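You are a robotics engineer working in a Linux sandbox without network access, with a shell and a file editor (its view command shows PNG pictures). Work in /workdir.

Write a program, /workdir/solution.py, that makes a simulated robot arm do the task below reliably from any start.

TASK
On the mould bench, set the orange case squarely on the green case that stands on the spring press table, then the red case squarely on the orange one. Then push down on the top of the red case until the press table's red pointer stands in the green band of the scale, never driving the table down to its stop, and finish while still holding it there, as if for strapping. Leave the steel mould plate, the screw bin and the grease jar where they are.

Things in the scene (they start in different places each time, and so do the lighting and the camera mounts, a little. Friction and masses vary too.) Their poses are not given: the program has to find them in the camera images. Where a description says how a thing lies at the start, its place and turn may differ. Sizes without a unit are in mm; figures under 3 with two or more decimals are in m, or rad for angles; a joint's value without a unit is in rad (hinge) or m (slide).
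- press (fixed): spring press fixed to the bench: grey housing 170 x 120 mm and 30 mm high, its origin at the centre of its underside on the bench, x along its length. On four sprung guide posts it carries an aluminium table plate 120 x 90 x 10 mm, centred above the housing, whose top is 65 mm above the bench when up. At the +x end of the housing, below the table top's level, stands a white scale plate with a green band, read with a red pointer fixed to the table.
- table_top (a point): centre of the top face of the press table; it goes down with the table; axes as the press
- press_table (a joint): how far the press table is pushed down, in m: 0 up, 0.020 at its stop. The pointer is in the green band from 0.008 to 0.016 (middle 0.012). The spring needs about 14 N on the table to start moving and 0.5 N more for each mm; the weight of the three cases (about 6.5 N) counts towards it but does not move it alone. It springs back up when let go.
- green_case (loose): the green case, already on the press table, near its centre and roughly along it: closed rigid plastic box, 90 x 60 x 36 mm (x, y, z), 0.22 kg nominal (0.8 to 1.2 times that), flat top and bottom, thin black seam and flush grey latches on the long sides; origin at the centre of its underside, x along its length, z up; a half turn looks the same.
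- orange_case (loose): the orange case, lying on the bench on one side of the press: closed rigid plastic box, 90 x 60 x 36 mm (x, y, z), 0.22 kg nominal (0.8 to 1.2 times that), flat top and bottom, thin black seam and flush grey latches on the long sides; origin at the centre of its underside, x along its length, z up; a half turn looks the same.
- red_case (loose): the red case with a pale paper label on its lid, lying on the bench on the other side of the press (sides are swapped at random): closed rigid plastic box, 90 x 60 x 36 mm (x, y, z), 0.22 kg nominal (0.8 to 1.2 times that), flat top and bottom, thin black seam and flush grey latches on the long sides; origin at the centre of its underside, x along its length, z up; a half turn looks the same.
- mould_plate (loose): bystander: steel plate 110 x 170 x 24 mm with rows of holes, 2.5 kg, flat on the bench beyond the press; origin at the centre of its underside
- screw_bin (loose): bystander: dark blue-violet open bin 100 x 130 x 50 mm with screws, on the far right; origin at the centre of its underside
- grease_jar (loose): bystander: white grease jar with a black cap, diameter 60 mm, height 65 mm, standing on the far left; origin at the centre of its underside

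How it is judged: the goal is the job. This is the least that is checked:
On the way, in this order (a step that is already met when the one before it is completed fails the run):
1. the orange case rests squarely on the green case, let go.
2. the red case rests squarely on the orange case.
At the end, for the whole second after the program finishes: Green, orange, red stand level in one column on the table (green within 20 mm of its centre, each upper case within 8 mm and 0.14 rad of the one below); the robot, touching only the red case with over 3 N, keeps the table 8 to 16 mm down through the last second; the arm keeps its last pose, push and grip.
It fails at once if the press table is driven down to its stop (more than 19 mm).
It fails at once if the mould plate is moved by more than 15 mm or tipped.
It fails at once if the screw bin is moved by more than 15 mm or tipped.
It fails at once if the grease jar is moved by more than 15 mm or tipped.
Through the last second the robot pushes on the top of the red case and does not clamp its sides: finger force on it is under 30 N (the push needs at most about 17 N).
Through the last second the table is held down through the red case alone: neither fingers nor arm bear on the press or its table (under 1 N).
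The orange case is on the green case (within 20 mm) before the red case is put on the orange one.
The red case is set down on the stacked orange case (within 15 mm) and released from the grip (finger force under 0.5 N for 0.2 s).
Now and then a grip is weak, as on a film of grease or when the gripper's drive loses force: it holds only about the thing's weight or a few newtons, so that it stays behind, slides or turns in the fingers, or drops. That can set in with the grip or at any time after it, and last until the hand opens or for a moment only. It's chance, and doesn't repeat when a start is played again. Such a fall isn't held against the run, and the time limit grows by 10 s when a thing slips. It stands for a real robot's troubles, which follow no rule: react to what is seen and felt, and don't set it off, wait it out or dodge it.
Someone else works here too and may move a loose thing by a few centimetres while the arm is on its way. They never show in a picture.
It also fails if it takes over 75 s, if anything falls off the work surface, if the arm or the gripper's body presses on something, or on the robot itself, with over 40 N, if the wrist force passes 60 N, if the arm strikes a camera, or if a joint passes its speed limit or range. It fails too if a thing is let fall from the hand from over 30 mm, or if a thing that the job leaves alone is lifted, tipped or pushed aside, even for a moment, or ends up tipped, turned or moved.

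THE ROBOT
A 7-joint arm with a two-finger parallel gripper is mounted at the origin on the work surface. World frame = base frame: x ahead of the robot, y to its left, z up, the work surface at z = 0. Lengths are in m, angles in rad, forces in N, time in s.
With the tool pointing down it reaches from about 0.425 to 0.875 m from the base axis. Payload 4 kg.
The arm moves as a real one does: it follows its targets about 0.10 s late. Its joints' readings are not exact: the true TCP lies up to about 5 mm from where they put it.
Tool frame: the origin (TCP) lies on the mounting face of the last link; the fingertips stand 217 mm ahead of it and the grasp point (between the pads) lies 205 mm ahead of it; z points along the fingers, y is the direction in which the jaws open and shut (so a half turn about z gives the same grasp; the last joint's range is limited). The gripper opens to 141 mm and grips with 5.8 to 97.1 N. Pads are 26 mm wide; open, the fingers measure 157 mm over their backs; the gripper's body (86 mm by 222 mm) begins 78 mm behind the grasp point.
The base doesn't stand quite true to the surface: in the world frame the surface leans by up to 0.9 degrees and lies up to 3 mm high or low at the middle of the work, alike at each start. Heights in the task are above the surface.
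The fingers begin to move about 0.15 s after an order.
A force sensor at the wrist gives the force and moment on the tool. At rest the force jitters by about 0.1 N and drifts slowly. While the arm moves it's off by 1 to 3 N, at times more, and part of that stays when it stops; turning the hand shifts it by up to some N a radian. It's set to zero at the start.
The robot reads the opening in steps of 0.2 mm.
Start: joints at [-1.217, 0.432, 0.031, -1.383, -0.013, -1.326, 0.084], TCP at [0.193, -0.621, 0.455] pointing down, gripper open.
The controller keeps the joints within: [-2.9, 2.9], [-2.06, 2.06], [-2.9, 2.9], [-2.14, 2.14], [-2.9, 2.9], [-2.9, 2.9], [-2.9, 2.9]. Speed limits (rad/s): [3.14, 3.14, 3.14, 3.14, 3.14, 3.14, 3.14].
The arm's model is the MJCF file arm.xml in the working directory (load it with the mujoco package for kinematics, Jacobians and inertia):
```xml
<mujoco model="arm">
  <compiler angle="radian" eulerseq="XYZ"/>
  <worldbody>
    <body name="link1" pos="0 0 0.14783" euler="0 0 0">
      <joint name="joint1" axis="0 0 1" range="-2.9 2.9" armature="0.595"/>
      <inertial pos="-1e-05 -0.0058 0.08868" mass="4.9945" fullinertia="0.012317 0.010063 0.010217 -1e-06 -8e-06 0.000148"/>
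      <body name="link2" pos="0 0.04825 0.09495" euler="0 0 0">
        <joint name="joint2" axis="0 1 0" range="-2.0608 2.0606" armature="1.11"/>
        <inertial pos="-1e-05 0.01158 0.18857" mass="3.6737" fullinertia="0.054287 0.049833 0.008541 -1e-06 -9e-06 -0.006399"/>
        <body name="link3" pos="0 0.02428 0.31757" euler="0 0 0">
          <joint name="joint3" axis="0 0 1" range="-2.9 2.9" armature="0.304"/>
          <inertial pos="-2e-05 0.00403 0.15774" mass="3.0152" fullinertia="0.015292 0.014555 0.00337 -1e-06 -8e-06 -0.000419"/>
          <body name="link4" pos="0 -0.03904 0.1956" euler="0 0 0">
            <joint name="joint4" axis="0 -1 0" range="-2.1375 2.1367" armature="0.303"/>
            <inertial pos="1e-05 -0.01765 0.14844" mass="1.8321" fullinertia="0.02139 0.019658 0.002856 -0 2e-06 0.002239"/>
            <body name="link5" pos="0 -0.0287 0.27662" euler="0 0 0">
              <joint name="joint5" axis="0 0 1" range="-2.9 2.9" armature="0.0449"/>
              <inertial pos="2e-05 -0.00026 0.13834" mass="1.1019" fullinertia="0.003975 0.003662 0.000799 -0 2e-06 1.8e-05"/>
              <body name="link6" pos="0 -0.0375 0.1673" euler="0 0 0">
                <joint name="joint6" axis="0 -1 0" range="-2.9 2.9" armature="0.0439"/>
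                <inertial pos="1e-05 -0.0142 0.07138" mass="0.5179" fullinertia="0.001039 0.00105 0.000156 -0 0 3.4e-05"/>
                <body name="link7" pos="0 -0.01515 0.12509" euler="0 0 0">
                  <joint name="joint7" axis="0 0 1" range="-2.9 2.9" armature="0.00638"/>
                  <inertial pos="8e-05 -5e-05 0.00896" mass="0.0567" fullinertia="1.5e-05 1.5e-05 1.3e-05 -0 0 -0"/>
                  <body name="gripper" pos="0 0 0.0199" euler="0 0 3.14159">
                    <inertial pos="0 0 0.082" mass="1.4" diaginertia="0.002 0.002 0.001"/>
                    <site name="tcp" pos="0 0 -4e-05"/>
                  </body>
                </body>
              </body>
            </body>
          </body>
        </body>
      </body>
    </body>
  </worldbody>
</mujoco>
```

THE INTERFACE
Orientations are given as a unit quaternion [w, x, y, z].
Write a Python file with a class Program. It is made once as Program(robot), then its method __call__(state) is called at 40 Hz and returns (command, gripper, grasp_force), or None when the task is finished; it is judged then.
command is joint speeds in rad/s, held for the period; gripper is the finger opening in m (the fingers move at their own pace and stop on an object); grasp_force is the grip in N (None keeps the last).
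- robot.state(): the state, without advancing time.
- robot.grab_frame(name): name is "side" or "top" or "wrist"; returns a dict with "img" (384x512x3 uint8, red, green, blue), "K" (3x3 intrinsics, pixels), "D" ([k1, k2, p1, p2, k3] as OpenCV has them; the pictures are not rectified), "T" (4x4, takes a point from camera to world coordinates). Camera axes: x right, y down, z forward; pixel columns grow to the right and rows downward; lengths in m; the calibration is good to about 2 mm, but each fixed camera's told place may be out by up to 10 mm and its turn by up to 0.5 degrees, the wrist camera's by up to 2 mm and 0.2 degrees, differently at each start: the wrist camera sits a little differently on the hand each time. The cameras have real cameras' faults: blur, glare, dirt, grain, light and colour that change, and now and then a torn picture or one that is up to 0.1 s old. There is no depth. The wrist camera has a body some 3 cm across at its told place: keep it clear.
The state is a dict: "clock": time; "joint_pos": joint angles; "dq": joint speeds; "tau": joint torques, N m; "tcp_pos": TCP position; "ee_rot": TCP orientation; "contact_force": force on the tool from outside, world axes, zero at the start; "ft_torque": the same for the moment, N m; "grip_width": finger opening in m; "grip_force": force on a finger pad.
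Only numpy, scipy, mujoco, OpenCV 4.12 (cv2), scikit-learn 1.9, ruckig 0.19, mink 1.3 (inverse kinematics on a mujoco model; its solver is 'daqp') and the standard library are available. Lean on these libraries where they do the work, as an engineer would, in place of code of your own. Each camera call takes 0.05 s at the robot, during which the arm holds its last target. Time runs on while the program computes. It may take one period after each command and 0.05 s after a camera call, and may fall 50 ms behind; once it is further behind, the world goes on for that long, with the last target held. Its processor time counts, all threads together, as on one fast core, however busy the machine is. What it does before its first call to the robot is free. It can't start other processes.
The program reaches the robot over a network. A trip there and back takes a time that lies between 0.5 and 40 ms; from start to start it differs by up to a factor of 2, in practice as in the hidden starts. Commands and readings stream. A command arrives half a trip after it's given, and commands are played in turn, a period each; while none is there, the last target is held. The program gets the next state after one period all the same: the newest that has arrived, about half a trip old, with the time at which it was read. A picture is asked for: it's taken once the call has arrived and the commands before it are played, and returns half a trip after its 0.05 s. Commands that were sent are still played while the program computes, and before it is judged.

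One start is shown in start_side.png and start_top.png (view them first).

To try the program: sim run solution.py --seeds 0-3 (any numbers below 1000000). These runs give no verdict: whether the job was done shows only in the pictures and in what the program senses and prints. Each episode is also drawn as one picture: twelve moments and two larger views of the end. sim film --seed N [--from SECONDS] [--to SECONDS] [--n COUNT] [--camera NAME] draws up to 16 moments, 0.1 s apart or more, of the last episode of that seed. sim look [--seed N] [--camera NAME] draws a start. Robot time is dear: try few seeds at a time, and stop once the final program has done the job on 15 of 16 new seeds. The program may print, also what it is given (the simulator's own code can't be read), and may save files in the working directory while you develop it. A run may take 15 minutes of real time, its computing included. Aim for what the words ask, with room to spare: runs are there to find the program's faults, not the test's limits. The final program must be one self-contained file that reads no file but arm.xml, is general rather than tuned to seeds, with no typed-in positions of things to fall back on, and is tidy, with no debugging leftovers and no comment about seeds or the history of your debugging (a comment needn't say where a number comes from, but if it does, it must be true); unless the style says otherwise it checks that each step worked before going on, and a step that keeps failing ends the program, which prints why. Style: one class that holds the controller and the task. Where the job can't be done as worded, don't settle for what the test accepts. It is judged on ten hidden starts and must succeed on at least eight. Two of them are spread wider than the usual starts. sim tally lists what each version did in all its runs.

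```bash
cd /workdir; ls -la; sim --help; nproc; python -c "import sys; print(sys.version)"
```

View /workdir/start_side.png

View /workdir/start_top.png

```text
total 400
drwxr-xr-x  3 agent agent   4096 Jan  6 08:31 .
drwxr-xr-x 23 root  root    4096 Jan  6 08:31 ..
-rw-r--r--  1 agent agent   2414 Jan  1  1970 arm.xml
drwxr-xr-x  2 agent agent   4096 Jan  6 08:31 pics
-rw-r--r--  1 agent agent 217488 Jan  1  1970 start_side.png
-rw-r--r--  1 agent agent 171139 Jan  1  1970 start_top.png
usage: sim [-h] {run,look,film,tally} ...

positional arguments:
  {run,look,film,tally}

options:
  -h, --help            show this help message and exit
4
3.13.15 (main, Aug  5 2026, 12:25:43) [GCC 15.3.0]
```

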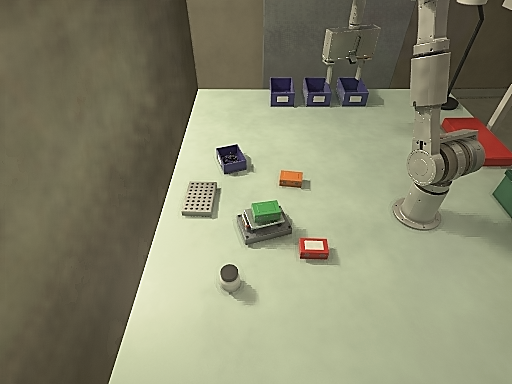

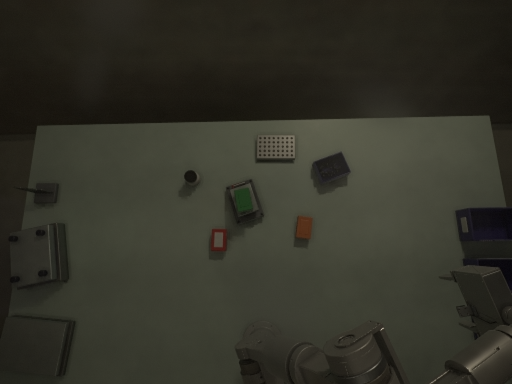

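```bash
cd /workdir; for c in run look film tally; do sim $c --help; done; ls pics; cat arm.xml | head -5; sim look --seed 1 --camera wrist; sim look --seed 1
```

```text
usage: sim run [-h] [--seeds SEEDS] [--film] program

positional arguments:
  program

options:
  -h, --help     show this help message and exit
  --seeds SEEDS
  --film
usage: sim look [-h] [--seed SEED] [--camera CAMERA]

options:
  -h, --help       show this help message and exit
  --seed SEED
  --camera CAMERA
usage: sim film [-h] [--seed SEED] [--from START] [--to STOP] [--n N]
                [--camera CAMERA]

options:
  -h, --help       show this help message and exit
  --seed SEED
  --from START
  --to STOP
  --n N
  --camera CAMERA
usage: sim tally [-h] [program]

positional arguments:
  program

options:
  -h, --help  show this help message and exit
<mujoco model="arm">
  <compiler angle="radian" eulerseq="XYZ"/>
  <worldbody>
    <body name="link1" pos="0 0 0.14783" euler="0 0 0">
      <joint name="joint1" axis="0 0 1" range="-2.9 2.9" armature="0.595"/>
picture: /workdir/pics/look_1.png
picture: /workdir/pics/look_2.png
```

View /workdir/pics/look_1.png

View /workdir/pics/look_2.png

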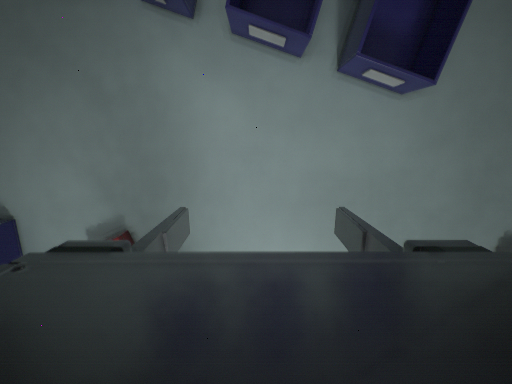

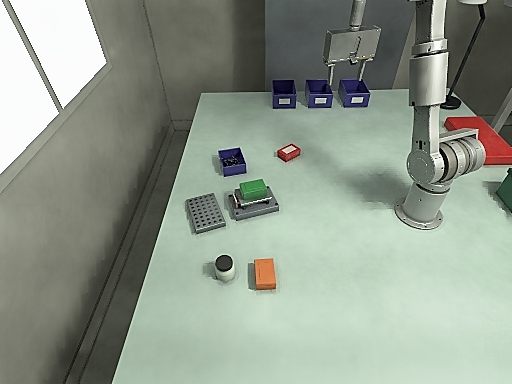

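```bash
cd /workdir; mkdir -p d; cat > probe.py <<'E'
import numpy as np, pickle, time, mujoco
from scipy.spatial.transform import Rotation as Ro
np.set_printoptions(precision=4,suppress=True)
class Program:
    def __init__(s,robot):
        s.r=robot
        s.m=mujoco.MjModel.from_xml_path('arm.xml'); s.d=mujoco.MjData(s.m)
        st=robot.state(); print(st)
        fr={}
        for n in ('side','top','wrist'):
            f=robot.grab_frame(n); fr[n]=f; print(n,{k:v for k,v in f.items() if k!='img'})
        R=Ro.from_quat(st['ee_rot'],scalar_first=True).as_matrix()
        T=np.eye(4);T[:3,:3]=R;T[:3,3]=st['tcp_pos']
        print(T); print(np.linalg.inv(T)@fr['wrist']['T'])
        s.d.qpos[:]=st['joint_pos']; mujoco.mj_forward(s.m,s.d); print(s.d.site_xpos,s.d.site_xmat)
        pickle.dump(fr,open('d/p0.pkl','wb'))
    def __call__(s,st): return None
E
sim run probe.py --seeds 0
```

```text
seed 0: ran (1.47 s)
  peaks (forces smoothed over 0.04 s; joint_speed as a share of its limit): {'wrist_N': 0.04, 'joint_speed': 0.0}
  printed:
    {'clock': 0.0, 'joint_pos': array([-1.2202,  0.4325,  0.0342, -1.3881, -0.0098, -1.3237,  0.0854]), 'dq': array([-0.0014, -0.0008, -0.001 , -0.0004,  0.0001,  0.0015, -0.    ]), 'tau': array([  0.099 , -43.8231,  -1.7566,  14.6928,  -1.2056,  -0.0707,
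             0.0183]), 'tcp_pos': array([ 0.1925, -0.6201,  0.4529]), 'ee_rot': array([-0.0027,  0.8044, -0.594 ,  0.0002]), 'contact_force': array([0., 0., 0.]), 'ft_torque': array([-0.0042, -0.0027, -0.0064]), 'grip_force': 0.0, 'grip_width': 0.14044800000000002}
    side {'K': array([[317.2 ,   0.  , 256.7 ],
           [  0.  , 317.2 , 200.22],
           [  0.  ,   0.  ,   1.  ]]), 'D': array([0.0362, 0.    , 0.    , 0.    , 0.    ]), 'T': array([[-0.9989, -0.0447,  0.0138,  0.5815],
           [-0.0407,  0.6843, -0.7281,  0.8167],
           [ 0.0231, -0.7278, -0.6853,  0.8443],
           [ 0.    ,  0.    ,  0.    ,  1.    ]])}
    top {'K': array([[278.592,   0.   , 259.244],
           [  0.   , 278.592, 194.86 ],
           [  0.   ,   0.   ,   1.   ]]), 'D': array([0., 0., 0., 0., 0.]), 'T': array([[-0.0272, -0.9759,  0.2167,  0.3514],
           [-0.9996,  0.0277, -0.0007, -0.0171],
           [-0.0053, -0.2166, -0.9762,  1.1837],
           [ 0.    ,  0.    ,  0.    ,  1.    ]])}
    wrist {'K': array([[215.68 ,   0.   , 255.244],
           [  0.   , 230.688, 190.476],
           [  0.   ,   0.   ,   1.   ]]), 'D': array([0., 0., 0., 0., 0.]), 'T': array([[-0.9557, -0.2867, -0.0663,  0.2218],
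           [-0.2942,  0.9278,  0.2295, -0.6885],
           [-0.0042,  0.2388, -0.9711,  0.4323],
           [ 0.    ,  0.    ,  0.    ,  1.    ]])}
    [[ 0.2943 -0.9557  0.0036  0.1925]
     [-0.9557 -0.2943  0.0041 -0.6201]
     [-0.0029 -0.0046 -1.      0.4529]
     [ 0.      0.      0.      1.    ]]
    [[-0.0001 -0.9718 -0.236   0.0741]
     [ 1.     -0.0001  0.0004 -0.0077]
     [-0.0004 -0.236   0.9718  0.0204]
     [ 0.      0.      0.      1.    ]]
    [[ 0.1925 -0.6201  0.4529]] [[ 0.2943 -0.9557  0.0036 -0.9557 -0.2943  0.0041 -0.0029 -0.0046 -1.    ]]
1 run
```

```bash
cd /workdir; cat > probe.py <<'E'
import numpy as np, pickle, time, mujoco, mink, cv2, os
from ruckig import Ruckig, InputParameter, Trajectory, Synchronization
from scipy.spatial.transform import Rotation as Ro
np.set_printoptions(precision=4,suppress=True,linewidth=200)
DT=.025
class Program:
    def __init__(s,robot):
        s.r=robot
        s.m=mujoco.MjModel.from_xml_path('arm.xml'); s.cfg=mink.Configuration(s.m)
        s.task=mink.FrameTask('tcp','site',1.,0.3); s.post=mink.PostureTask(s.m,cost=np.array([0,0,.02,0,0,0,0])+1e-4)
        s.lim=[mink.ConfigurationLimit(s.m)]
        s.st=robot.state(); s.q=s.st['joint_pos'].copy(); s.cfg.update(s.q); p=s.q.copy();p[2]=0;s.post.set_target(p)
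        R=Ro.from_quat(s.st['ee_rot'],scalar_first=True).as_matrix(); p=s.st['tcp_pos']+R[:,2]*.205
        s.u=np.array([np.hypot(*p[:2]),np.arctan2(p[1],p[0]),p[2],np.arctan2(R[1,0],R[0,0])])
        s.w=.14;s.f=30;s.fr=[];s.log=[];s.g=s.run()
    def step(s):
        r,t,z,y=s.u; R=Ro.from_euler('ZX',[y,np.pi]).as_matrix(); p=np.array([r*np.cos(t),r*np.sin(t),z])
        s.task.set_target(mink.SE3.from_rotation_and_translation(mink.SO3.from_matrix(R),p-R[:,2]*.205))
        for i in range(2): s.cfg.integrate_inplace(mink.solve_ik(s.cfg,[s.task,s.post],DT,'daqp',1e-6,limits=s.lim),DT)
        v=np.clip((s.cfg.q-s.q)/DT,-2.5,2.5); s.q=s.q+v*DT
        s.log.append(dict(s.st,q=s.q.copy(),p=p))
        yield v
    def move(s,x,y,z,yaw,v=.4):
        i=InputParameter(4); i.current_position=s.u; i.target_position=[np.hypot(x,y),np.arctan2(y,x),z,yaw]
        i.max_velocity=[v,v/.6,v,1.5]; i.max_acceleration=[1.,1.6,1.,4]; i.max_jerk=[8,12,8,30]; i.synchronization=Synchronization.Phase
        tr=Trajectory(4); Ruckig(4).calculate(i,tr)
        for t in np.arange(DT,tr.duration+DT,DT):
            s.u=np.array(tr.at_time(min(t,tr.duration))[0]); yield from s.step()
    def wait(s,t):
        for i in range(int(t/DT)): yield from s.step()
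    def snap(s,n='wrist'):
        f=s.r.grab_frame(n); f['name']=n; f['st']=s.r.state(); s.fr.append(f); return f
    def find(s,f,lo,hi,z):
        h=cv2.cvtColor(f['img'],cv2.COLOR_RGB2HSV); H=(h[...,0].astype(int)+20)%180-20
        m=((H>=lo)&(H<=hi)&(h[...,1]>120)&(h[...,2]>35)).astype(np.uint8)
        v,u=np.nonzero(m); d=np.c_[(u-f['K'][0,2])/f['K'][0,0],(v-f['K'][1,2])/f['K'][1,1],np.ones(len(u))]@f['T'][:3,:3].T
        P=f['T'][:3,3]+d*((z-f['T'][2,3])/d[:,2])[:,None]; P=P[(P[:,0]>.3)&(abs(P[:,1])<.5)&(P[:,0]<.9)]
        c=np.median(P,0); P=P[np.linalg.norm(P-c,axis=1)<.06]
        (x,y),(a,b),an=cv2.minAreaRect((P[:,:2]*1000).astype(np.float32)); an=np.radians(an+(90 if b>a else 0)); an=(an+np.pi/2)%np.pi-np.pi/2
        print(x,y,a,b,an); return x/1000,y/1000,an
    def run(s):
        s.snap('side'); f=s.snap('top')
        o=s.find(f,6,22,.036); r=s.find(f,-10,4,.036); g=s.find(f,45,80,.1)
        for (x,y,a),z in ((o,0),(r,0),(g,.065)):
            yield from s.move(x,y,.25,a); yield from s.wait(.4); s.snap()
            yield from s.move(x,y,z+.12,a); yield from s.wait(.4); s.snap(); s.snap()
            yield from s.move(x,y,z+.07,a); yield from s.wait(.4); s.snap()
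            yield from s.move(x,y,.2,a)
        s.snap('side');s.snap('top')
        x,y,a=r
        yield from s.move(x,y,.2,a); s.w=.1
        yield from s.move(x,y,.02,a,.15); yield from s.wait(.4); s.snap(); s.w=0; yield from s.wait(1.2); s.snap()
        yield from s.move(x,y,.2,a); yield from s.wait(.4); s.snap()
        yield from s.move(g[0],g[1],.16,g[2]); yield from s.wait(.4); s.snap(); s.snap('side')
        yield from s.move(g[0]-.06,g[1],.2,g[2]); yield from s.wait(.4); s.snap(); s.snap('side')
        pickle.dump((s.fr,s.log),open('d/probe%d.pkl'%len([1 for n in os.listdir('d') if n.startswith('probe')]),'wb'))
    def __call__(s,st):
        s.st=st; v=next(s.g,None)
        return None if v is None else (v,s.w,s.f)
E
sim run probe.py --seeds 0-1
cat > mont.py <<'E'
import pickle,sys,cv2,numpy as np
def mont(ims,out,n=4):
    ims=list(ims)
    while len(ims)%n: ims.append(ims[0]*0)
    cv2.imwrite(out,np.vstack([np.hstack(ims[i:i+n]) for i in range(0,len(ims),n)])[...,::-1])
if __name__=='__main__':
    fr=pickle.load(open(sys.argv[1],'rb'))[0]
    idx=[int(a) for a in sys.argv[3:]] or range(len(fr))
    mont([fr[i]['img'] for i in idx],sys.argv[2])
E
ls d; python mont.py d/probe0.pkl m0.png 2 3 5 6 7 9 10 11 13 14 16 17 18 19 20 21;python mont.py d/probe1.pkl m1.png 2 3 5 6 7 9 10 11 13 14 16 17 18 19 20 21
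```

```text
seed 0: stopped at 17.47 s: the arm or the gripper's body pressed on something with over 40 N (arm upper2 on table_c0) (17.47 s)
  peaks (forces smoothed over 0.04 s; joint_speed as a share of its limit): {'wrist_N': 33.66, 'joint_speed': 0.9}
  printed:
    numpy/_core/fromnumeric.py:3860: RuntimeWarning: Mean of empty slice.
      return _methods._mean(a, axis=axis, dtype=dtype,
    numpy/_core/_methods.py:136: RuntimeWarning: invalid value encountered in divide
      ret = um.true_divide(
    484.7334289550781 -314.8068542480469 82.60102081298828 53.88584899902344 1.4794333898064203
    0.0 0.0 0.0 0.0 0.0
    0.0 0.0 0.0 0.0 0.0
seed 1: ran (28.74 s)
  peaks (forces smoothed over 0.04 s; joint_speed as a share of its limit): {'wrist_N': 11.36, 'joint_speed': 0.62}
  printed:
    561.3203125 284.449462890625 58.161766052246094 85.2498550415039 -1.4669156338661797
    444.38525390625 -354.3279113769531 82.183837890625 54.747901916503906 0.7035717399564367
    600.3042602539062 -35.31709671020508 78.09773254394531 48.51337814331055 0.2989581748834025
seed 0 drawn, picture: /workdir/pics/film_3_0.png
seed 1 drawn, picture: /workdir/pics/film_3_1.png
2 run
p0.pkl
probe0.pkl
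Traceback (most recent call last):
  File "/workdir/mont.py", line 7, in <module>
    fr=pickle.load(open(sys.argv[1],'rb'))[0]
                   ~~~~^^^^^^^^^^^^^^^^^^
FileNotFoundError: [Errno 2] No such file or directory: 'd/probe1.pkl'
```

View /workdir/m0.png

View /workdir/pics/film_3_0.png

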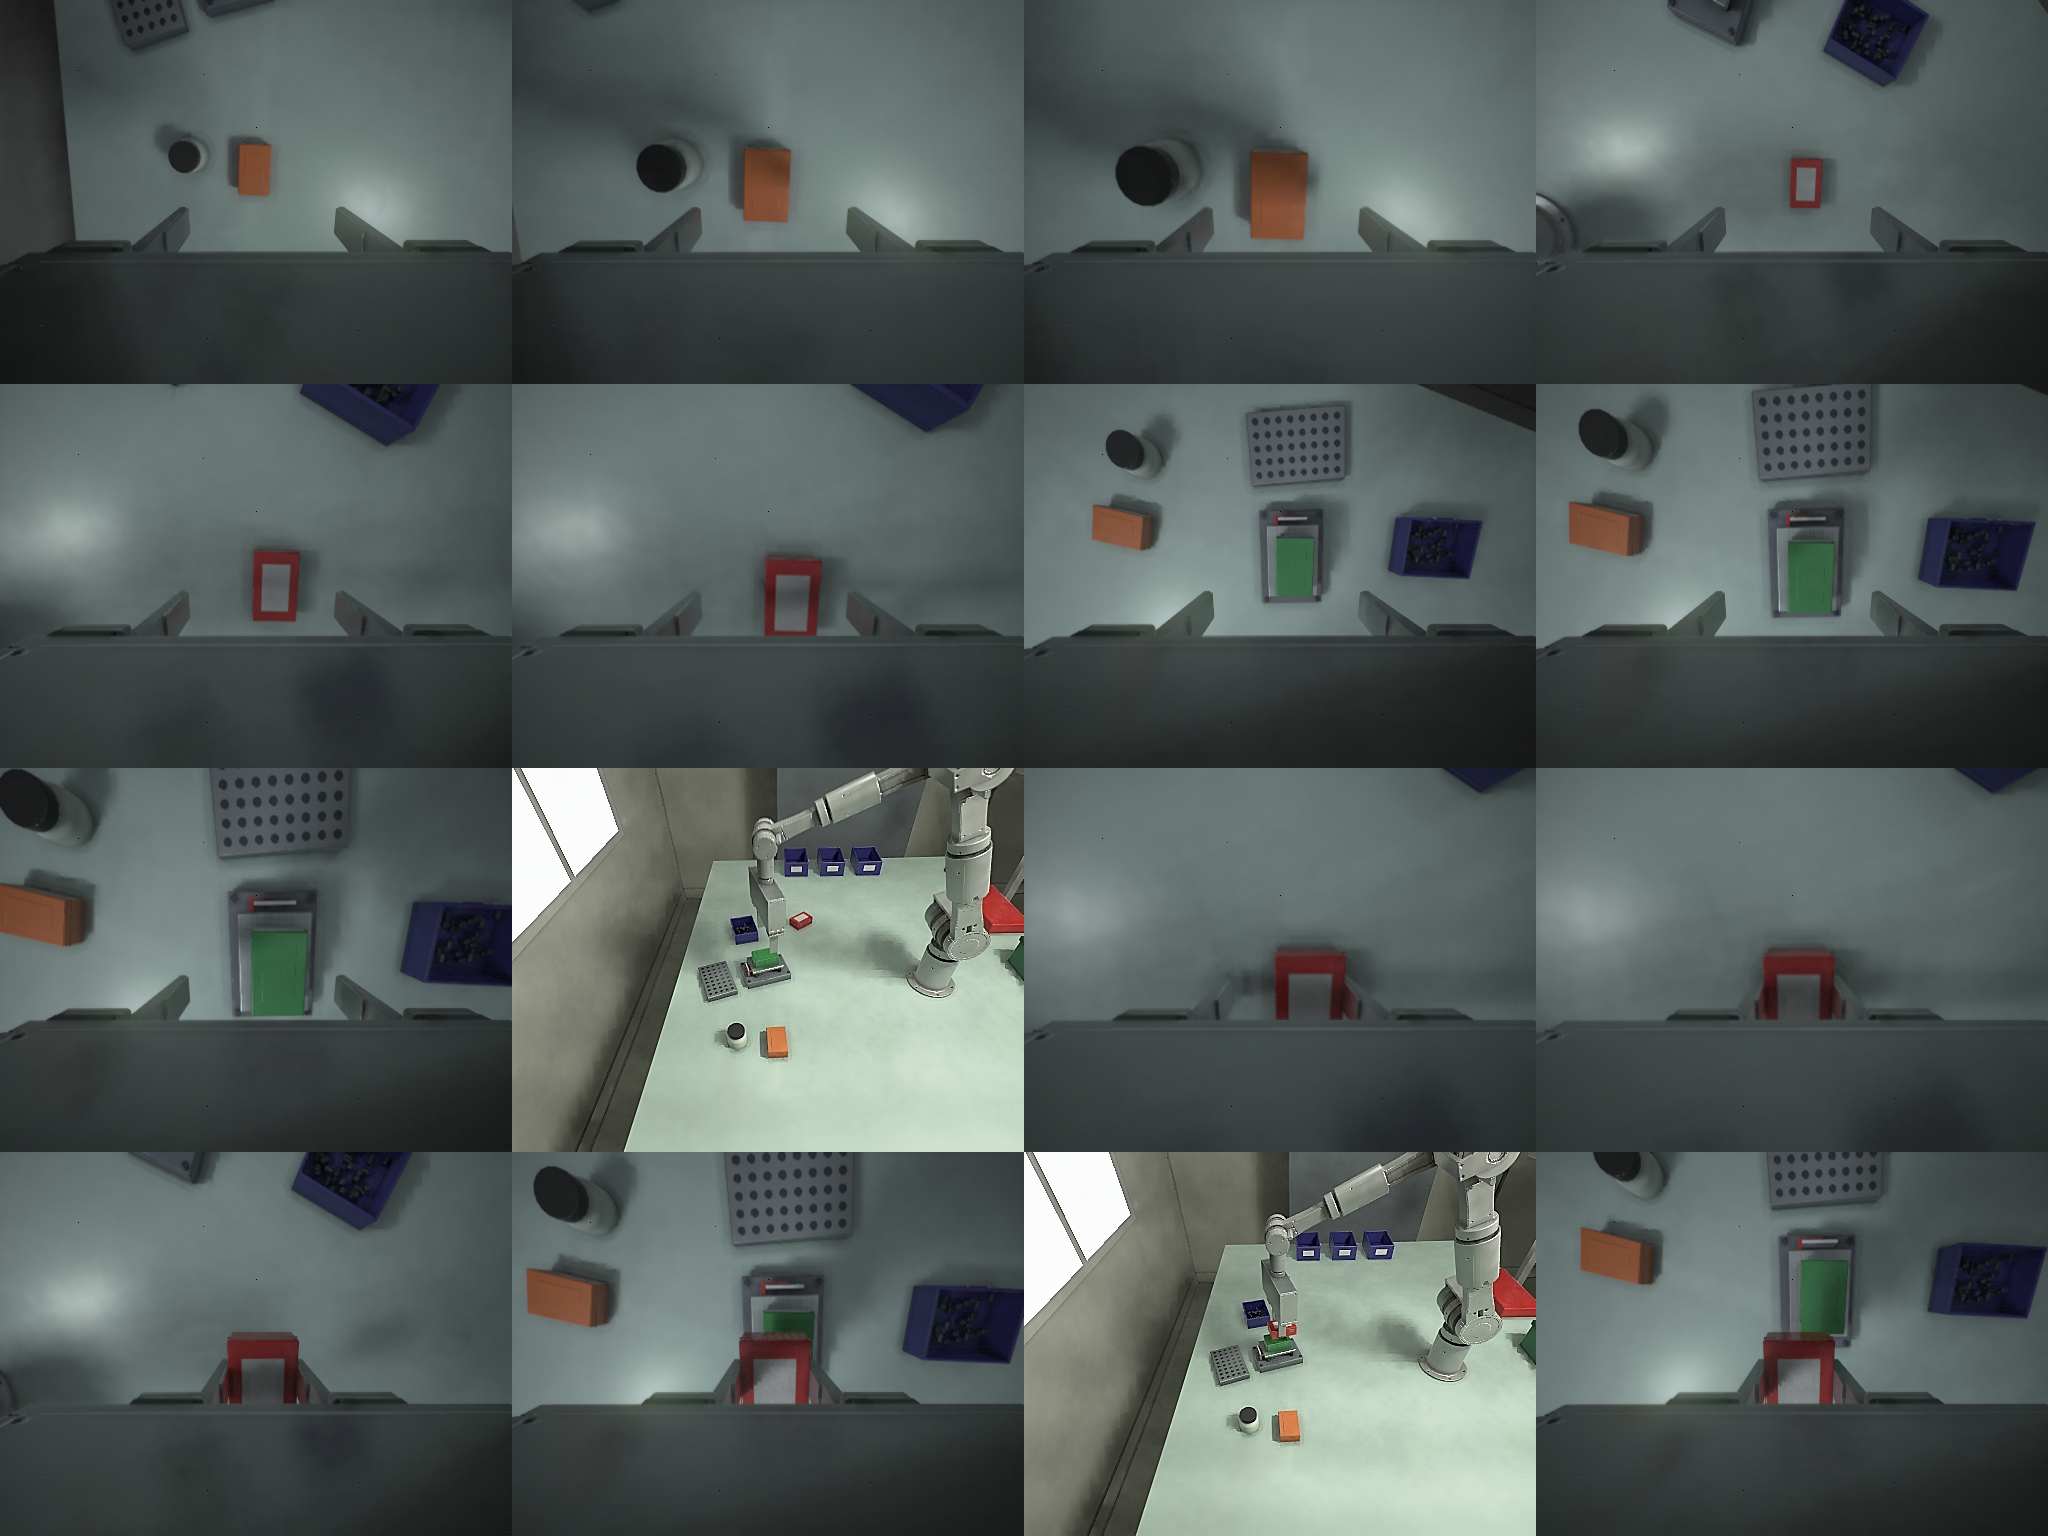

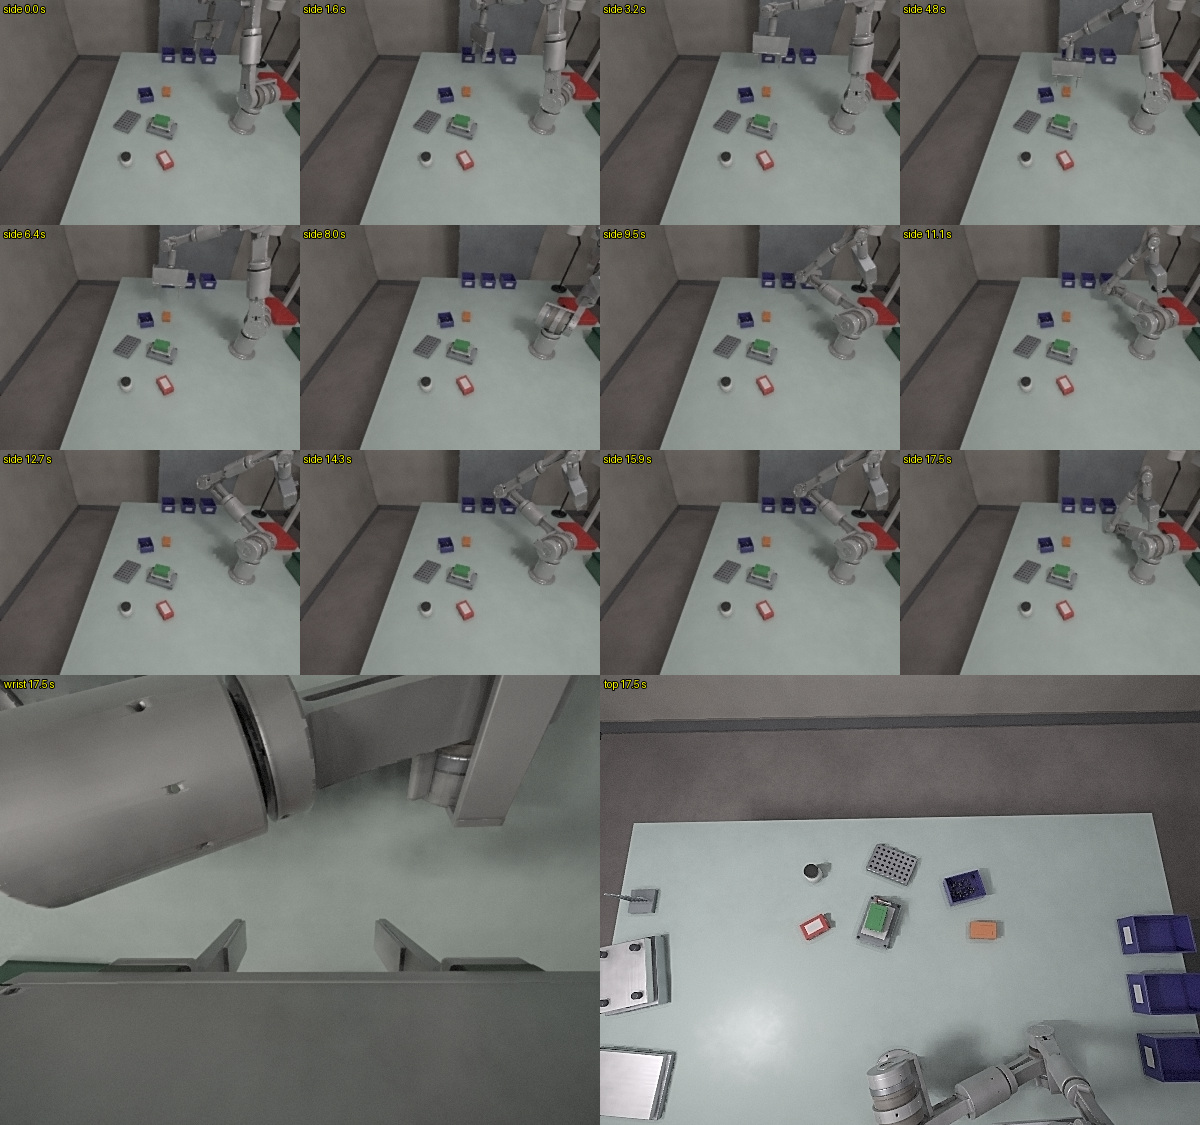

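```bash
cd /workdir; cat > p1.py <<'E'
import pickle,os
class Program:
    def __init__(s,robot):
        fr={n:robot.grab_frame(n) for n in ('side','top','wrist')}; fr['st']=robot.state()
        pickle.dump(fr,open('d/s%08d.pkl'%(abs(fr['top']['T'][0,3])*1e7),'wb'))
    def __call__(s,st): return None
E
sim run p1.py --seeds 2-13 | grep ran
cat > a.py <<'E'
import pickle,glob,cv2,numpy as np
from mont import mont
np.set_printoptions(precision=4,suppress=True,linewidth=200)
F=[pickle.load(open(n,'rb')) for n in sorted(glob.glob('d/s*.pkl'))]
mont([cv2.resize(f['top']['img'][110:290,130:390],None,fx=2,fy=2) for f in F],'m1.png')
mont([cv2.resize(f['side']['img'][120:320,140:400],None,fx=2,fy=2) for f in F],'m2.png')
for f in F: print(f['wrist']['K'].ravel()[[0,4,2,5]],f['wrist']['D'],f['side']['D'][0],f['top']['T'][:3,3])
fr,log=pickle.load(open('d/probe0.pkl','rb'))
mont([cv2.resize(fr[i]['img'][110:260,170:340],None,fx=3,fy=3,interpolation=cv2.INTER_CUBIC) for i in (3,5,7,9,11,13,16,17,18,19,21,10)],'m3.png')
for l in log[::12]: print('%.2f'%l['clock'],l['p'],(l['joint_pos']-l['q'])*1000,l['contact_force'].round(1),l['ft_torque'].round(2),round(l['grip_width'],4),round(l['grip_force'],1))
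E
python a.py
```

```text
seed 2: ran (1.47 s)
seed 3: ran (1.47 s)
seed 4: ran (1.47 s)
seed 5: ran (1.47 s)
seed 6: ran (1.47 s)
seed 7: ran (1.47 s)
seed 8: ran (1.47 s)
seed 9: ran (1.47 s)
seed 10: ran (1.47 s)
seed 11: ran (1.47 s)
seed 12: ran (1.47 s)
seed 13: ran (1.47 s)
[215.68  230.688 255.244 190.476] [0. 0. 0. 0. 0.] 0.0362 [ 0.3248 -0.0166  1.1867]
[215.68  230.688 255.244 190.476] [0. 0. 0. 0. 0.] 0.0362 [ 0.3309 -0.0188  1.2033]
[215.68  230.688 255.244 190.476] [0. 0. 0. 0. 0.] 0.0362 [ 0.336  -0.0147  1.2138]
[215.68  230.688 255.244 190.476] [0. 0. 0. 0. 0.] 0.0362 [0.341  0.0054 1.1921]
[215.68  230.688 255.244 190.476] [0. 0. 0. 0. 0.] 0.0362 [0.344  0.0099 1.2114]
[215.68  230.688 255.244 190.476] [0. 0. 0. 0. 0.] 0.0362 [ 0.3441 -0.0049  1.2083]
[215.68  230.688 255.244 190.476] [0. 0. 0. 0. 0.] 0.0362 [0.3486 0.0007 1.1951]
[215.68  230.688 255.244 190.476] [0. 0. 0. 0. 0.] 0.0362 [ 0.3566 -0.0067  1.2114]
[215.68  230.688 255.244 190.476] [0. 0. 0. 0. 0.] 0.0362 [0.363  0.0001 1.2008]
[215.68  230.688 255.244 190.476] [0. 0. 0. 0. 0.] 0.0362 [ 0.3654 -0.0079  1.2114]
[215.68  230.688 255.244 190.476] [0. 0. 0. 0. 0.] 0.0362 [ 0.3665 -0.0196  1.1972]
[215.68  230.688 255.244 190.476] [0. 0. 0. 0. 0.] 0.0362 [ 0.3683 -0.0186  1.2125]
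0.00 [ 0.1933 -0.6192  0.2479] [-25.7899  -3.7901  34.2161  -3.1     -9.7712  -3.4249   7.6979] [0. 0. 0.] [ 0.01 -0.01  0.  ] 0.1404 0.0
0.42 [ 0.2265 -0.6072  0.2479] [-37.4858  -2.5653  -2.844    2.0079  -3.9062  -4.0424 -42.4465] [-1.4 -0.4  0.2] [-0.06  0.12 -0.  ] 0.14 0.0
0.72 [ 0.3299 -0.5555  0.2482] [-81.1126   1.3316  -4.951    8.0206  -3.9162  -3.5678 -92.0609] [-0.7 -0.9 -1.2] [-0.06  0.1  -0.01] 0.14 0.0
1.02 [ 0.4322 -0.4773  0.2484] [-73.6988   4.9709  -2.8974  11.1761  -2.4738  -0.0627 -91.9925] [ 0.5 -0.8  0.5] [-0.01 -0.05 -0.01] 0.14 0.0
1.32 [ 0.5166 -0.3806  0.2486] [-74.9946   5.147   -2.944   11.2326  -2.4992  -0.0219 -91.6413] [ 0.2 -0.5  1.1] [-0.02 -0.04 -0.01] 0.14 0.0
1.62 [ 0.5798 -0.2694  0.2489] [-74.8337   5.1255  -2.9506  11.217   -2.5042  -0.0168 -91.6421] [-0.8  1.2 -1.2] [-0.02 -0.04  0.  ] 0.14 0.0
1.92 [ 0.6196 -0.1483  0.2491] [-74.1352   5.1011  -2.951   11.2087  -2.4957  -0.0094 -91.6359] [ 0.4 -0.1  0.8] [-0.01 -0.05 -0.01] 0.14 0.0
2.22 [ 0.6345 -0.0222  0.2494] [-73.7898   5.0749  -2.9517  11.1933  -2.5007  -0.0035 -91.6371] [ 1.1  0.  -1. ] [ 0.   -0.04 -0.01] 0.14 0.0
2.52 [0.6241 0.1039 0.2496] [-73.7906   5.0521  -2.9498  11.1834  -2.4938   0.0063 -91.6374] [-0.1  0.3  1.4] [ 0.   -0.04 -0.  ] 0.14 0.0
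2.82 [0.5897 0.2231 0.2499] [-70.4562   4.9543  -2.9352  11.0718  -2.4788   0.0383 -87.9709] [-0.6 -0.5  1.2] [ 0.02 -0.03  0.  ] 0.14 0.0
3.12 [0.5626 0.2819 0.25  ] [-16.3138   3.5367  -2.6742   9.4451  -1.8326   0.2826 -30.0412] [-0.4  0.8  0.2] [0.14 0.05 0.01] 0.14 0.0
3.42 [0.5613 0.2844 0.25  ] [ 6.4333  1.1199 -2.9848  6.087  -2.0231  0.0527 -0.6466] [-0.2 -0.   0.2] [ 0.02 -0.01 -0.  ] 0.14 0.0
3.78 [0.5613 0.2844 0.2498] [ 3.2335 -0.0532 -2.9764  5.2242 -3.0549 -2.3467 -0.6135] [-0.3 -0.  -0.1] [ 0.   -0.01 -0.  ] 0.14 0.0
4.08 [0.5613 0.2844 0.2082] [  2.9805 -21.8851  -3.5803  44.4143  -3.7628 -61.8621  -0.6134] [-0.5 -0.4  2.2] [-0.01  0.01 -0.  ] 0.14 0.0
4.38 [0.5613 0.2844 0.1311] [  2.9417 -28.4127  -3.58    34.0173  -3.6981 -60.7004  -0.6148] [-0.2  0.2 -0.1] [ 0.01 -0.02 -0.01] 0.14 0.0
4.68 [0.5613 0.2844 0.12  ] [ 2.9627 -3.3058 -3.5602  5.0878 -3.7311 -6.1647 -0.978 ] [-0.2 -0.2 -0.5] [ 0.01 -0.   -0.01] 0.14 0.0
4.98 [0.5613 0.2844 0.12  ] [ 2.9567 -0.8609 -3.5764  5.0761 -3.7475 -2.8962 -1.1995] [-0.5 -0.5  0.2] [ 0.01  0.   -0.01] 0.14 0.0
5.41 [0.5613 0.2844 0.0983] [  2.9935 -17.1463  -3.5926  20.4556  -3.7966 -33.4439  -1.2577] [-0.6 -0.4  0.9] [ 0.02  0.01 -0.02] 0.14 0.0
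5.71 [0.5613 0.2844 0.07  ] [  2.9433  -4.0669  -3.5101   7.5389  -3.7299 -11.711   -1.2554] [-0.7 -0.4 -2.1] [ 0.02  0.01 -0.02] 0.14 0.0
6.01 [0.5613 0.2844 0.07  ] [ 2.9632  0.2037 -3.5338  4.79   -3.7824 -2.2826 -1.2563] [-0.4 -0.1  0.1] [ 0.02 -0.01 -0.  ] 0.14 0.0
6.38 [0.5613 0.2844 0.077 ] [ 2.9628  8.1507 -3.5335 -0.7816 -3.7758 11.1901 -1.2542] [-0.6 -0.1  0. ] [ 0.01  0.01 -0.01] 0.14 0.0
6.67 [0.5613 0.2844 0.149 ] [  2.9612  38.8448  -3.5357 -36.6011  -3.7225  70.0387  -1.436 ] [-0.9 -0.8 -0.9] [ 0.03 -0.02 -0.  ] 0.14 0.0
6.97 [0.5613 0.2844 0.1993] [  2.9804  10.2539  -3.6492 -12.4679  -3.7748  23.5608  -1.4422] [-1.   0.2  1.7] [ 0.03  0.01 -0.02] 0.14 0.0
7.28 [0.5649 0.2754 0.2007] [17.8296  3.1682 -3.422   4.3279 -3.5815 -1.2579 37.6796] [-0.7  0.3 -0.4] [ 0.09  0.03 -0.01] 0.14 0.0
7.58 [0.59   0.1947 0.2066] [ 77.0283  10.0515  -3.3194  15.263   -3.5594   4.3982 202.2145] [ 0.8  2.  -0.5] [ 0.23 -0.17 -0.03] 0.14 0.0
7.88 [0.6063 0.0725 0.2153] [ 88.0003  11.6055  -3.6492  16.73    -3.7216   4.9459 239.8954] [ 0.6  1.3 -0.2] [ 0.01 -0.03  0.  ] 0.14 0.0
8.18 [ 0.598  -0.0485  0.2241] [ 87.5153  11.4348  -3.6691  16.3694  -3.7177   5.2507 234.7981] [1.1 1.3 0.2] [ 0.02 -0.04  0.02] 0.14 0.0
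8.47 [ 0.5662 -0.1634  0.2328] [ 87.3823  11.2668  -3.6896  16.0063  -3.7182   5.5598 233.2681] [ 1.8  2.6 -1.4] [ 0.02 -0.05  0.03] 0.14 0.0
8.78 [ 0.513  -0.2677  0.2416] [ 86.917   11.102   -3.7068  15.6493  -3.7142   5.8607 233.0638] [ 1.4  2.7 -0.1] [ 0.05 -0.02  0.06] 0.14 0.0
9.07 [ 0.4569 -0.3409  0.2486] [ 51.2555   7.3131  -8.4479  13.4066  -3.7943   4.4538 148.4764] [-0.6  2.7 -0.4] [-0.02  0.02  0.07] 0.14 0.0
9.38 [ 0.4444 -0.3543  0.25  ] [  0.1706   0.5084 -10.6578   9.776   -3.9105  -3.5269   2.2689] [-0.9  2.8  0.1] [-0.03  0.01  0.06] 0.14 0.0
9.68 [ 0.4444 -0.3543  0.25  ] [ 6.9834  0.1307 -2.0727  6.0172 -3.1422 -2.0345 -4.1942] [ 0.3  4.3 -0.3] [ 0.07 -0.04  0.07] 0.14 0.0
10.04 [ 0.4444 -0.3543  0.2361] [  3.276   -8.6162  -2.1327  23.102   -3.2038 -30.0794  -2.0452] [0.1 3.9 0.9] [ 0.06 -0.01  0.06] 0.14 0.0
10.34 [ 0.4444 -0.3543  0.1569] [  5.5743 -37.0524  -2.1241  50.6696  -3.2176 -81.1115  -1.761 ] [0.7 3.1 0.7] [ 0.04 -0.01  0.07] 0.14 0.0
10.64 [ 0.4444 -0.3543  0.12  ] [  5.1673 -10.2796  -2.0539  10.3438  -3.18   -18.0298  -1.7596] [-0.3  3.7 -1.6] [ 0.07 -0.02  0.06] 0.14 0.0
10.94 [ 0.4444 -0.3543  0.12  ] [ 1.8802 -1.5461 -3.2722  5.0643 -3.2471 -2.6951 -1.3673] [-0.2  4.2  0.3] [ 0.05 -0.01  0.06] 0.14 0.0
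11.37 [ 0.4444 -0.3543  0.1155] [  1.7828  -4.9456  -3.414    9.3245  -3.2571 -11.3334  -1.3037] [-0.1  4.1  0.5] [ 0.04 -0.02  0.07] 0.14 0.0
11.67 [ 0.4444 -0.3543  0.0736] [  4.831  -19.9299  -3.6343  18.564   -3.2443 -36.3335  -1.3049] [-0.9  3.4 -0.5] [ 0.05 -0.01  0.06] 0.14 0.0
11.97 [ 0.4444 -0.3543  0.07  ] [ 4.2162  0.1149 -3.6532  4.852  -3.2936 -2.5035 -1.3034] [-0.   3.7  0.2] [ 0.03 -0.    0.06] 0.14 0.0
12.33 [ 0.4444 -0.3543  0.0702] [ 3.7951  0.3573 -3.6398  4.6824 -3.2725 -1.9573 -1.3084] [-0.2  3.9  0.1] [ 0.05 -0.04  0.06] 0.14 0.0
12.63 [ 0.4444 -0.3543  0.1118] [  2.3394  36.5651  -3.6    -24.3725  -3.5347  53.8497  -1.3467] [-0.4  4.2 -0.9] [ 0.06 -0.03  0.06] 0.14 0.0
12.93 [ 0.4444 -0.3543  0.1889] [  1.4017  26.7207  -3.724  -31.1585  -3.7223  55.6649  -1.3063] [0.8 4.3 1.8] [0.04 0.   0.05] 0.14 0.0
13.23 [ 0.4447 -0.354   0.2001] [ 5.6414  1.8334 -3.6384  1.8312 -3.6123 -0.0684 -2.7487] [0.5 4.4 0.5] [ 0.09 -0.05  0.06] 0.14 0.0
13.53 [ 0.4738 -0.3213  0.2063] [-50.9647  -0.9844 -10.331   -7.9062  -5.2751   6.6838 -75.6805] [-1.   3.2 -1. ] [-0.03  0.03  0.06] 0.14 0.0
13.83 [ 0.5352 -0.2304  0.2217] [ -86.1294   -8.0091   -5.5418  -16.7739   -5.3328   14.6594 -136.4712] [ 0.9  2.1 -0.8] [-0.07  0.01  0.06] 0.14 0.0
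14.13 [ 0.5808 -0.1218  0.238 ] [ -79.7802   -9.324    -4.8651  -17.5135   -5.1799   19.5133 -136.1648] [0.8 3.3 0.1] [ 0.04 -0.03  0.06] 0.14 0.0
14.43 [ 0.5989 -0.0441  0.2488] [-35.3276  -7.6902  -4.1274  -6.6225  -4.816   10.5911 -61.9295] [0.5 4.7 0.2] [ 0.11 -0.03  0.06] 0.14 0.0
14.73 [ 0.6003 -0.0353  0.25  ] [ 3.7772 -3.8123 -4.2237  4.0725 -4.8738  0.033   1.0723] [0.3 3.8 0.1] [ 0.08 -0.    0.06] 0.14 0.0
15.03 [ 0.6003 -0.0353  0.25  ] [ 3.7595 -0.528  -4.2805  4.613  -4.1411 -1.8013  0.7867] [0.5 3.3 0.1] [ 0.05 -0.02  0.07] 0.14 0.0
15.40 [ 0.6003 -0.0353  0.2225] [  3.6728 -12.739   -3.9335  38.8579  -3.7934 -48.1631  -0.8384] [1.  3.3 2.1] [ 0.05 -0.04  0.07] 0.14 0.0
15.70 [ 0.6003 -0.0353  0.1852] [  3.3245  -5.2082  -3.4545  17.7395  -3.3443 -22.6731  -0.9159] [ 0.2  2.9 -1.9] [ 0.04 -0.03  0.04] 0.14 0.0
16.00 [ 0.6003 -0.0353  0.185 ] [ 3.2543  0.1231 -3.4576  6.0266 -3.3854 -3.1935 -1.2143] [0.4 3.3 0. ] [ 0.05 -0.    0.06] 0.14 0.0
16.43 [ 0.6003 -0.0353  0.1805] [  3.2493  -3.5178  -3.4556  10.4204  -3.3931 -11.2499  -1.2731] [0.5 3.3 0.2] [ 0.05 -0.01  0.04] 0.14 0.0
16.73 [ 0.6003 -0.0353  0.1386] [  3.2553 -15.4735  -3.4363  22.8544  -3.3866 -35.8997  -1.2702] [ 0.5  4.1 -0.5] [ 0.02 -0.    0.06] 0.14 0.0
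17.02 [ 0.6003 -0.0353  0.135 ] [ 3.2518 -0.0264 -3.4313  4.9183 -3.4176 -2.5501 -1.2695] [0.5 3.4 0.2] [ 0.06 -0.03  0.06] 0.14 0.0
17.39 [ 0.6003 -0.0353  0.1352] [ 3.2547  0.1764 -3.4303  4.701  -3.4051 -1.9178 -1.272 ] [ 0.5  3.3 -0. ] [ 0.03 -0.01  0.05] 0.14 0.0
17.69 [ 0.6003 -0.0353  0.1725] [  2.8515  25.3167  -3.4109 -26.5843  -3.3595  44.5318  -1.2872] [ 0.5  4.1 -1.5] [ 0.02 -0.02  0.06] 0.14 0.0
17.99 [ 0.6003 -0.0353  0.2   ] [ 2.999   4.9491 -3.4739 -1.889  -3.429   7.7701 -1.2775] [0.5 3.5 1.2] [ 0.04 -0.02  0.07] 0.14 0.0
18.42 [ 0.5957 -0.0619  0.2   ] [36.1348  3.6774 -3.1869  9.9761 -3.2003 -3.7604 50.9291] [ 0.7  4.6 -0.1] [ 0.19 -0.05  0.05] 0.14 0.0
18.72 [ 0.5675 -0.1604  0.2   ] [ 84.8385   8.1348  -3.3161  21.6529  -3.297   -6.5723 131.695 ] [0.7 3.2 0.4] [ 0.11 -0.06  0.06] 0.14 0.0
19.02 [ 0.5148 -0.265   0.2   ] [ 85.5604   8.325   -3.4854  21.8101  -3.4021  -6.5814 132.9337] [0.1 3.7 0.3] [ 0.04 -0.05  0.06] 0.14 0.0
19.32 [ 0.4579 -0.3398  0.2   ] [50.9931  5.6898 -6.9432 17.8999 -3.6493 -5.1713 83.5602] [ 0.2  0.9 -0.2] [-0.16  0.    0.08] 0.14 0.0
19.62 [ 0.4444 -0.3543  0.2   ] [-0.6211  0.2532 -9.0732  9.8739 -4.3192 -7.0655 -0.106 ] [-1.3  3.2  0.2] [-0.03  0.06  0.06] 0.14 0.0
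19.92 [ 0.4444 -0.3543  0.1719] [  6.791  -19.946   -0.6287  28.5705  -3.4653 -38.7513  -3.8825] [-0.4  3.2  1.5] [-0.02  0.    0.06] 0.1257 0.0
20.22 [ 0.4444 -0.3543  0.1269] [  1.4477 -22.3729  -0.5314  25.0917  -3.3618 -43.6057  -3.6785] [-0.7  4.8  0.4] [0.05 0.01 0.04] 0.1002 0.0
20.52 [ 0.4444 -0.3543  0.0819] [  1.2799 -25.379   -0.4915  21.5154  -3.3803 -43.1227  -3.6883] [-0.2  4.2  0.5] [ 0.06 -0.01  0.06] 0.1 0.0
20.82 [ 0.4444 -0.3543  0.0369] [  1.2843 -28.2211  -0.4543  17.8562  -3.4081 -42.3239  -3.6929] [-0.5  3.8 -0.1] [0.04 0.   0.06] 0.1 0.0
21.12 [ 0.4444 -0.3543  0.02  ] [ 0.5529 -3.5172 -0.5486  5.1069 -3.3483 -4.9667  0.552 ] [ 0.   4.3 -1. ] [ 0.07 -0.03  0.07] 0.1 0.0
21.42 [ 0.4444 -0.3543  0.02  ] [ 2.0754 -0.6157 -2.7678  4.5859 -3.3999 -2.1521 -0.7255] [-0.1  4.1  0.2] [ 0.05 -0.03  0.06] 0.1 0.0
21.78 [ 0.4444 -0.3543  0.02  ] [ 3.2402 -0.0516 -3.4296  4.7421 -3.4559 -0.1454 -1.1252] [ 1.1  3.1 -0. ] [-0.08 -0.18  0.08] 0.0952 0.3
22.08 [ 0.4444 -0.3543  0.02  ] [ 3.3353 -0.1035 -3.4718  4.6366 -3.4293 -0.7181 -1.326 ] [-0.4  4.2  1. ] [ 0.01 -0.02  0.04] 0.0599 29.9
22.38 [ 0.4444 -0.3543  0.02  ] [ 3.3296 -0.0942 -3.4532  4.7012 -3.4411 -1.2808 -1.5516] [0.3 3.5 0.7] [-0.1  -0.18  0.06] 0.0599 29.9
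22.68 [ 0.4444 -0.3543  0.02  ] [ 3.3322 -0.1063 -3.4551  4.7237 -3.4435 -1.9826 -2.064 ] [0.4 3.6 1.1] [-0.11 -0.22  0.08] 0.0599 29.9
23.05 [ 0.4444 -0.3543  0.0432] [  3.2756  30.1603  -3.3612 -10.1576  -3.251   32.2816  -3.2862] [-0.2  4.4 -5.1] [ 0.06 -0.04  0.06] 0.0599 29.9
23.35 [ 0.4444 -0.3543  0.1399] [  3.3123  54.8983  -3.4875 -43.1111  -3.2907  90.5169  -3.0606] [-1.7  3.5 -2. ] [ 0.05 -0.01  0.06] 0.0599 29.9
23.65 [ 0.4444 -0.3543  0.1983] [  5.6933  15.0924  -4.0545 -17.102   -3.3058  29.7067  -3.0591] [-1.4  4.  -0.1] [ 0.07 -0.03  0.06] 0.0599 29.9
23.95 [ 0.4444 -0.3543  0.2   ] [ 8.2389  1.8898 -4.0443  2.7258 -3.2335 -2.3308 -1.9567] [-0.2  4.5 -1.8] [ 0.07 -0.01  0.07] 0.0599 29.9
24.32 [ 0.4447 -0.354   0.1999] [ 2.5142  0.1368 -4.0398  4.4546 -3.2399 -2.5375 -2.821 ] [-0.3  3.8 -1.8] [ 0.06 -0.04  0.07] 0.0599 29.9
24.62 [ 0.4738 -0.3213  0.195 ] [-52.0643 -11.1785 -10.5622   2.2865  -5.7826 -14.4012 -77.5274] [-2.9  0.3 -3.5] [-0.42  0.23  0.07] 0.0599 29.9
24.92 [ 0.5352 -0.2304  0.1826] [ -86.8171  -18.2252   -5.1272    0.6233   -5.38    -17.251  -139.379 ] [-0.7  2.9 -2.3] [-0.09  0.02  0.07] 0.0599 29.9
25.22 [ 0.5808 -0.1218  0.1696] [ -79.7972  -18.2188   -4.6805    0.2263   -5.1384  -12.3034 -138.4796] [ 1.1  3.3 -1.6] [ 0.02 -0.07  0.07] 0.0599 29.9
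25.52 [ 0.5989 -0.0441  0.161 ] [-35.6927 -11.7635  -3.6617   2.4655  -4.4629  -8.2598 -64.4963] [ 0.6  4.6 -3.1] [ 0.17 -0.07  0.06] 0.0599 29.9
25.82 [ 0.6003 -0.0353  0.16  ] [ 3.4463 -4.0235 -3.8088  4.8536 -4.5587 -3.8845 -0.2906] [ 0.3  3.8 -1.8] [ 0.1  -0.04  0.05] 0.0599 29.9
26.12 [ 0.6003 -0.0353  0.16  ] [ 3.462  -0.6361 -3.854   4.8591 -4.0723 -2.7132  0.3035] [ 0.6  3.4 -1.9] [ 0.07 -0.02  0.05] 0.0599 29.9
26.54 [ 0.5732 -0.0354  0.1781] [ 2.1893 50.0304 -3.7707 42.0339 -3.5222 12.1623 -1.5821] [ 2.1  3.5 -3.4] [ 0.05 -0.26  0.06] 0.0599 29.9
26.84 [ 0.5403 -0.0353  0.2   ] [ 1.288  16.1049 -4.0633 17.555  -3.5752 -0.7135 -2.6449] [-1.2  3.  -0.7] [0.03 0.09 0.06] 0.0599 29.9
27.14 [ 0.5403 -0.0353  0.2   ] [ 2.7462  1.3199 -3.9683  5.6671 -3.3663 -3.1845 -1.5835] [ 0.5  3.4 -1.9] [ 0.05 -0.04  0.05] 0.0599 29.9
```

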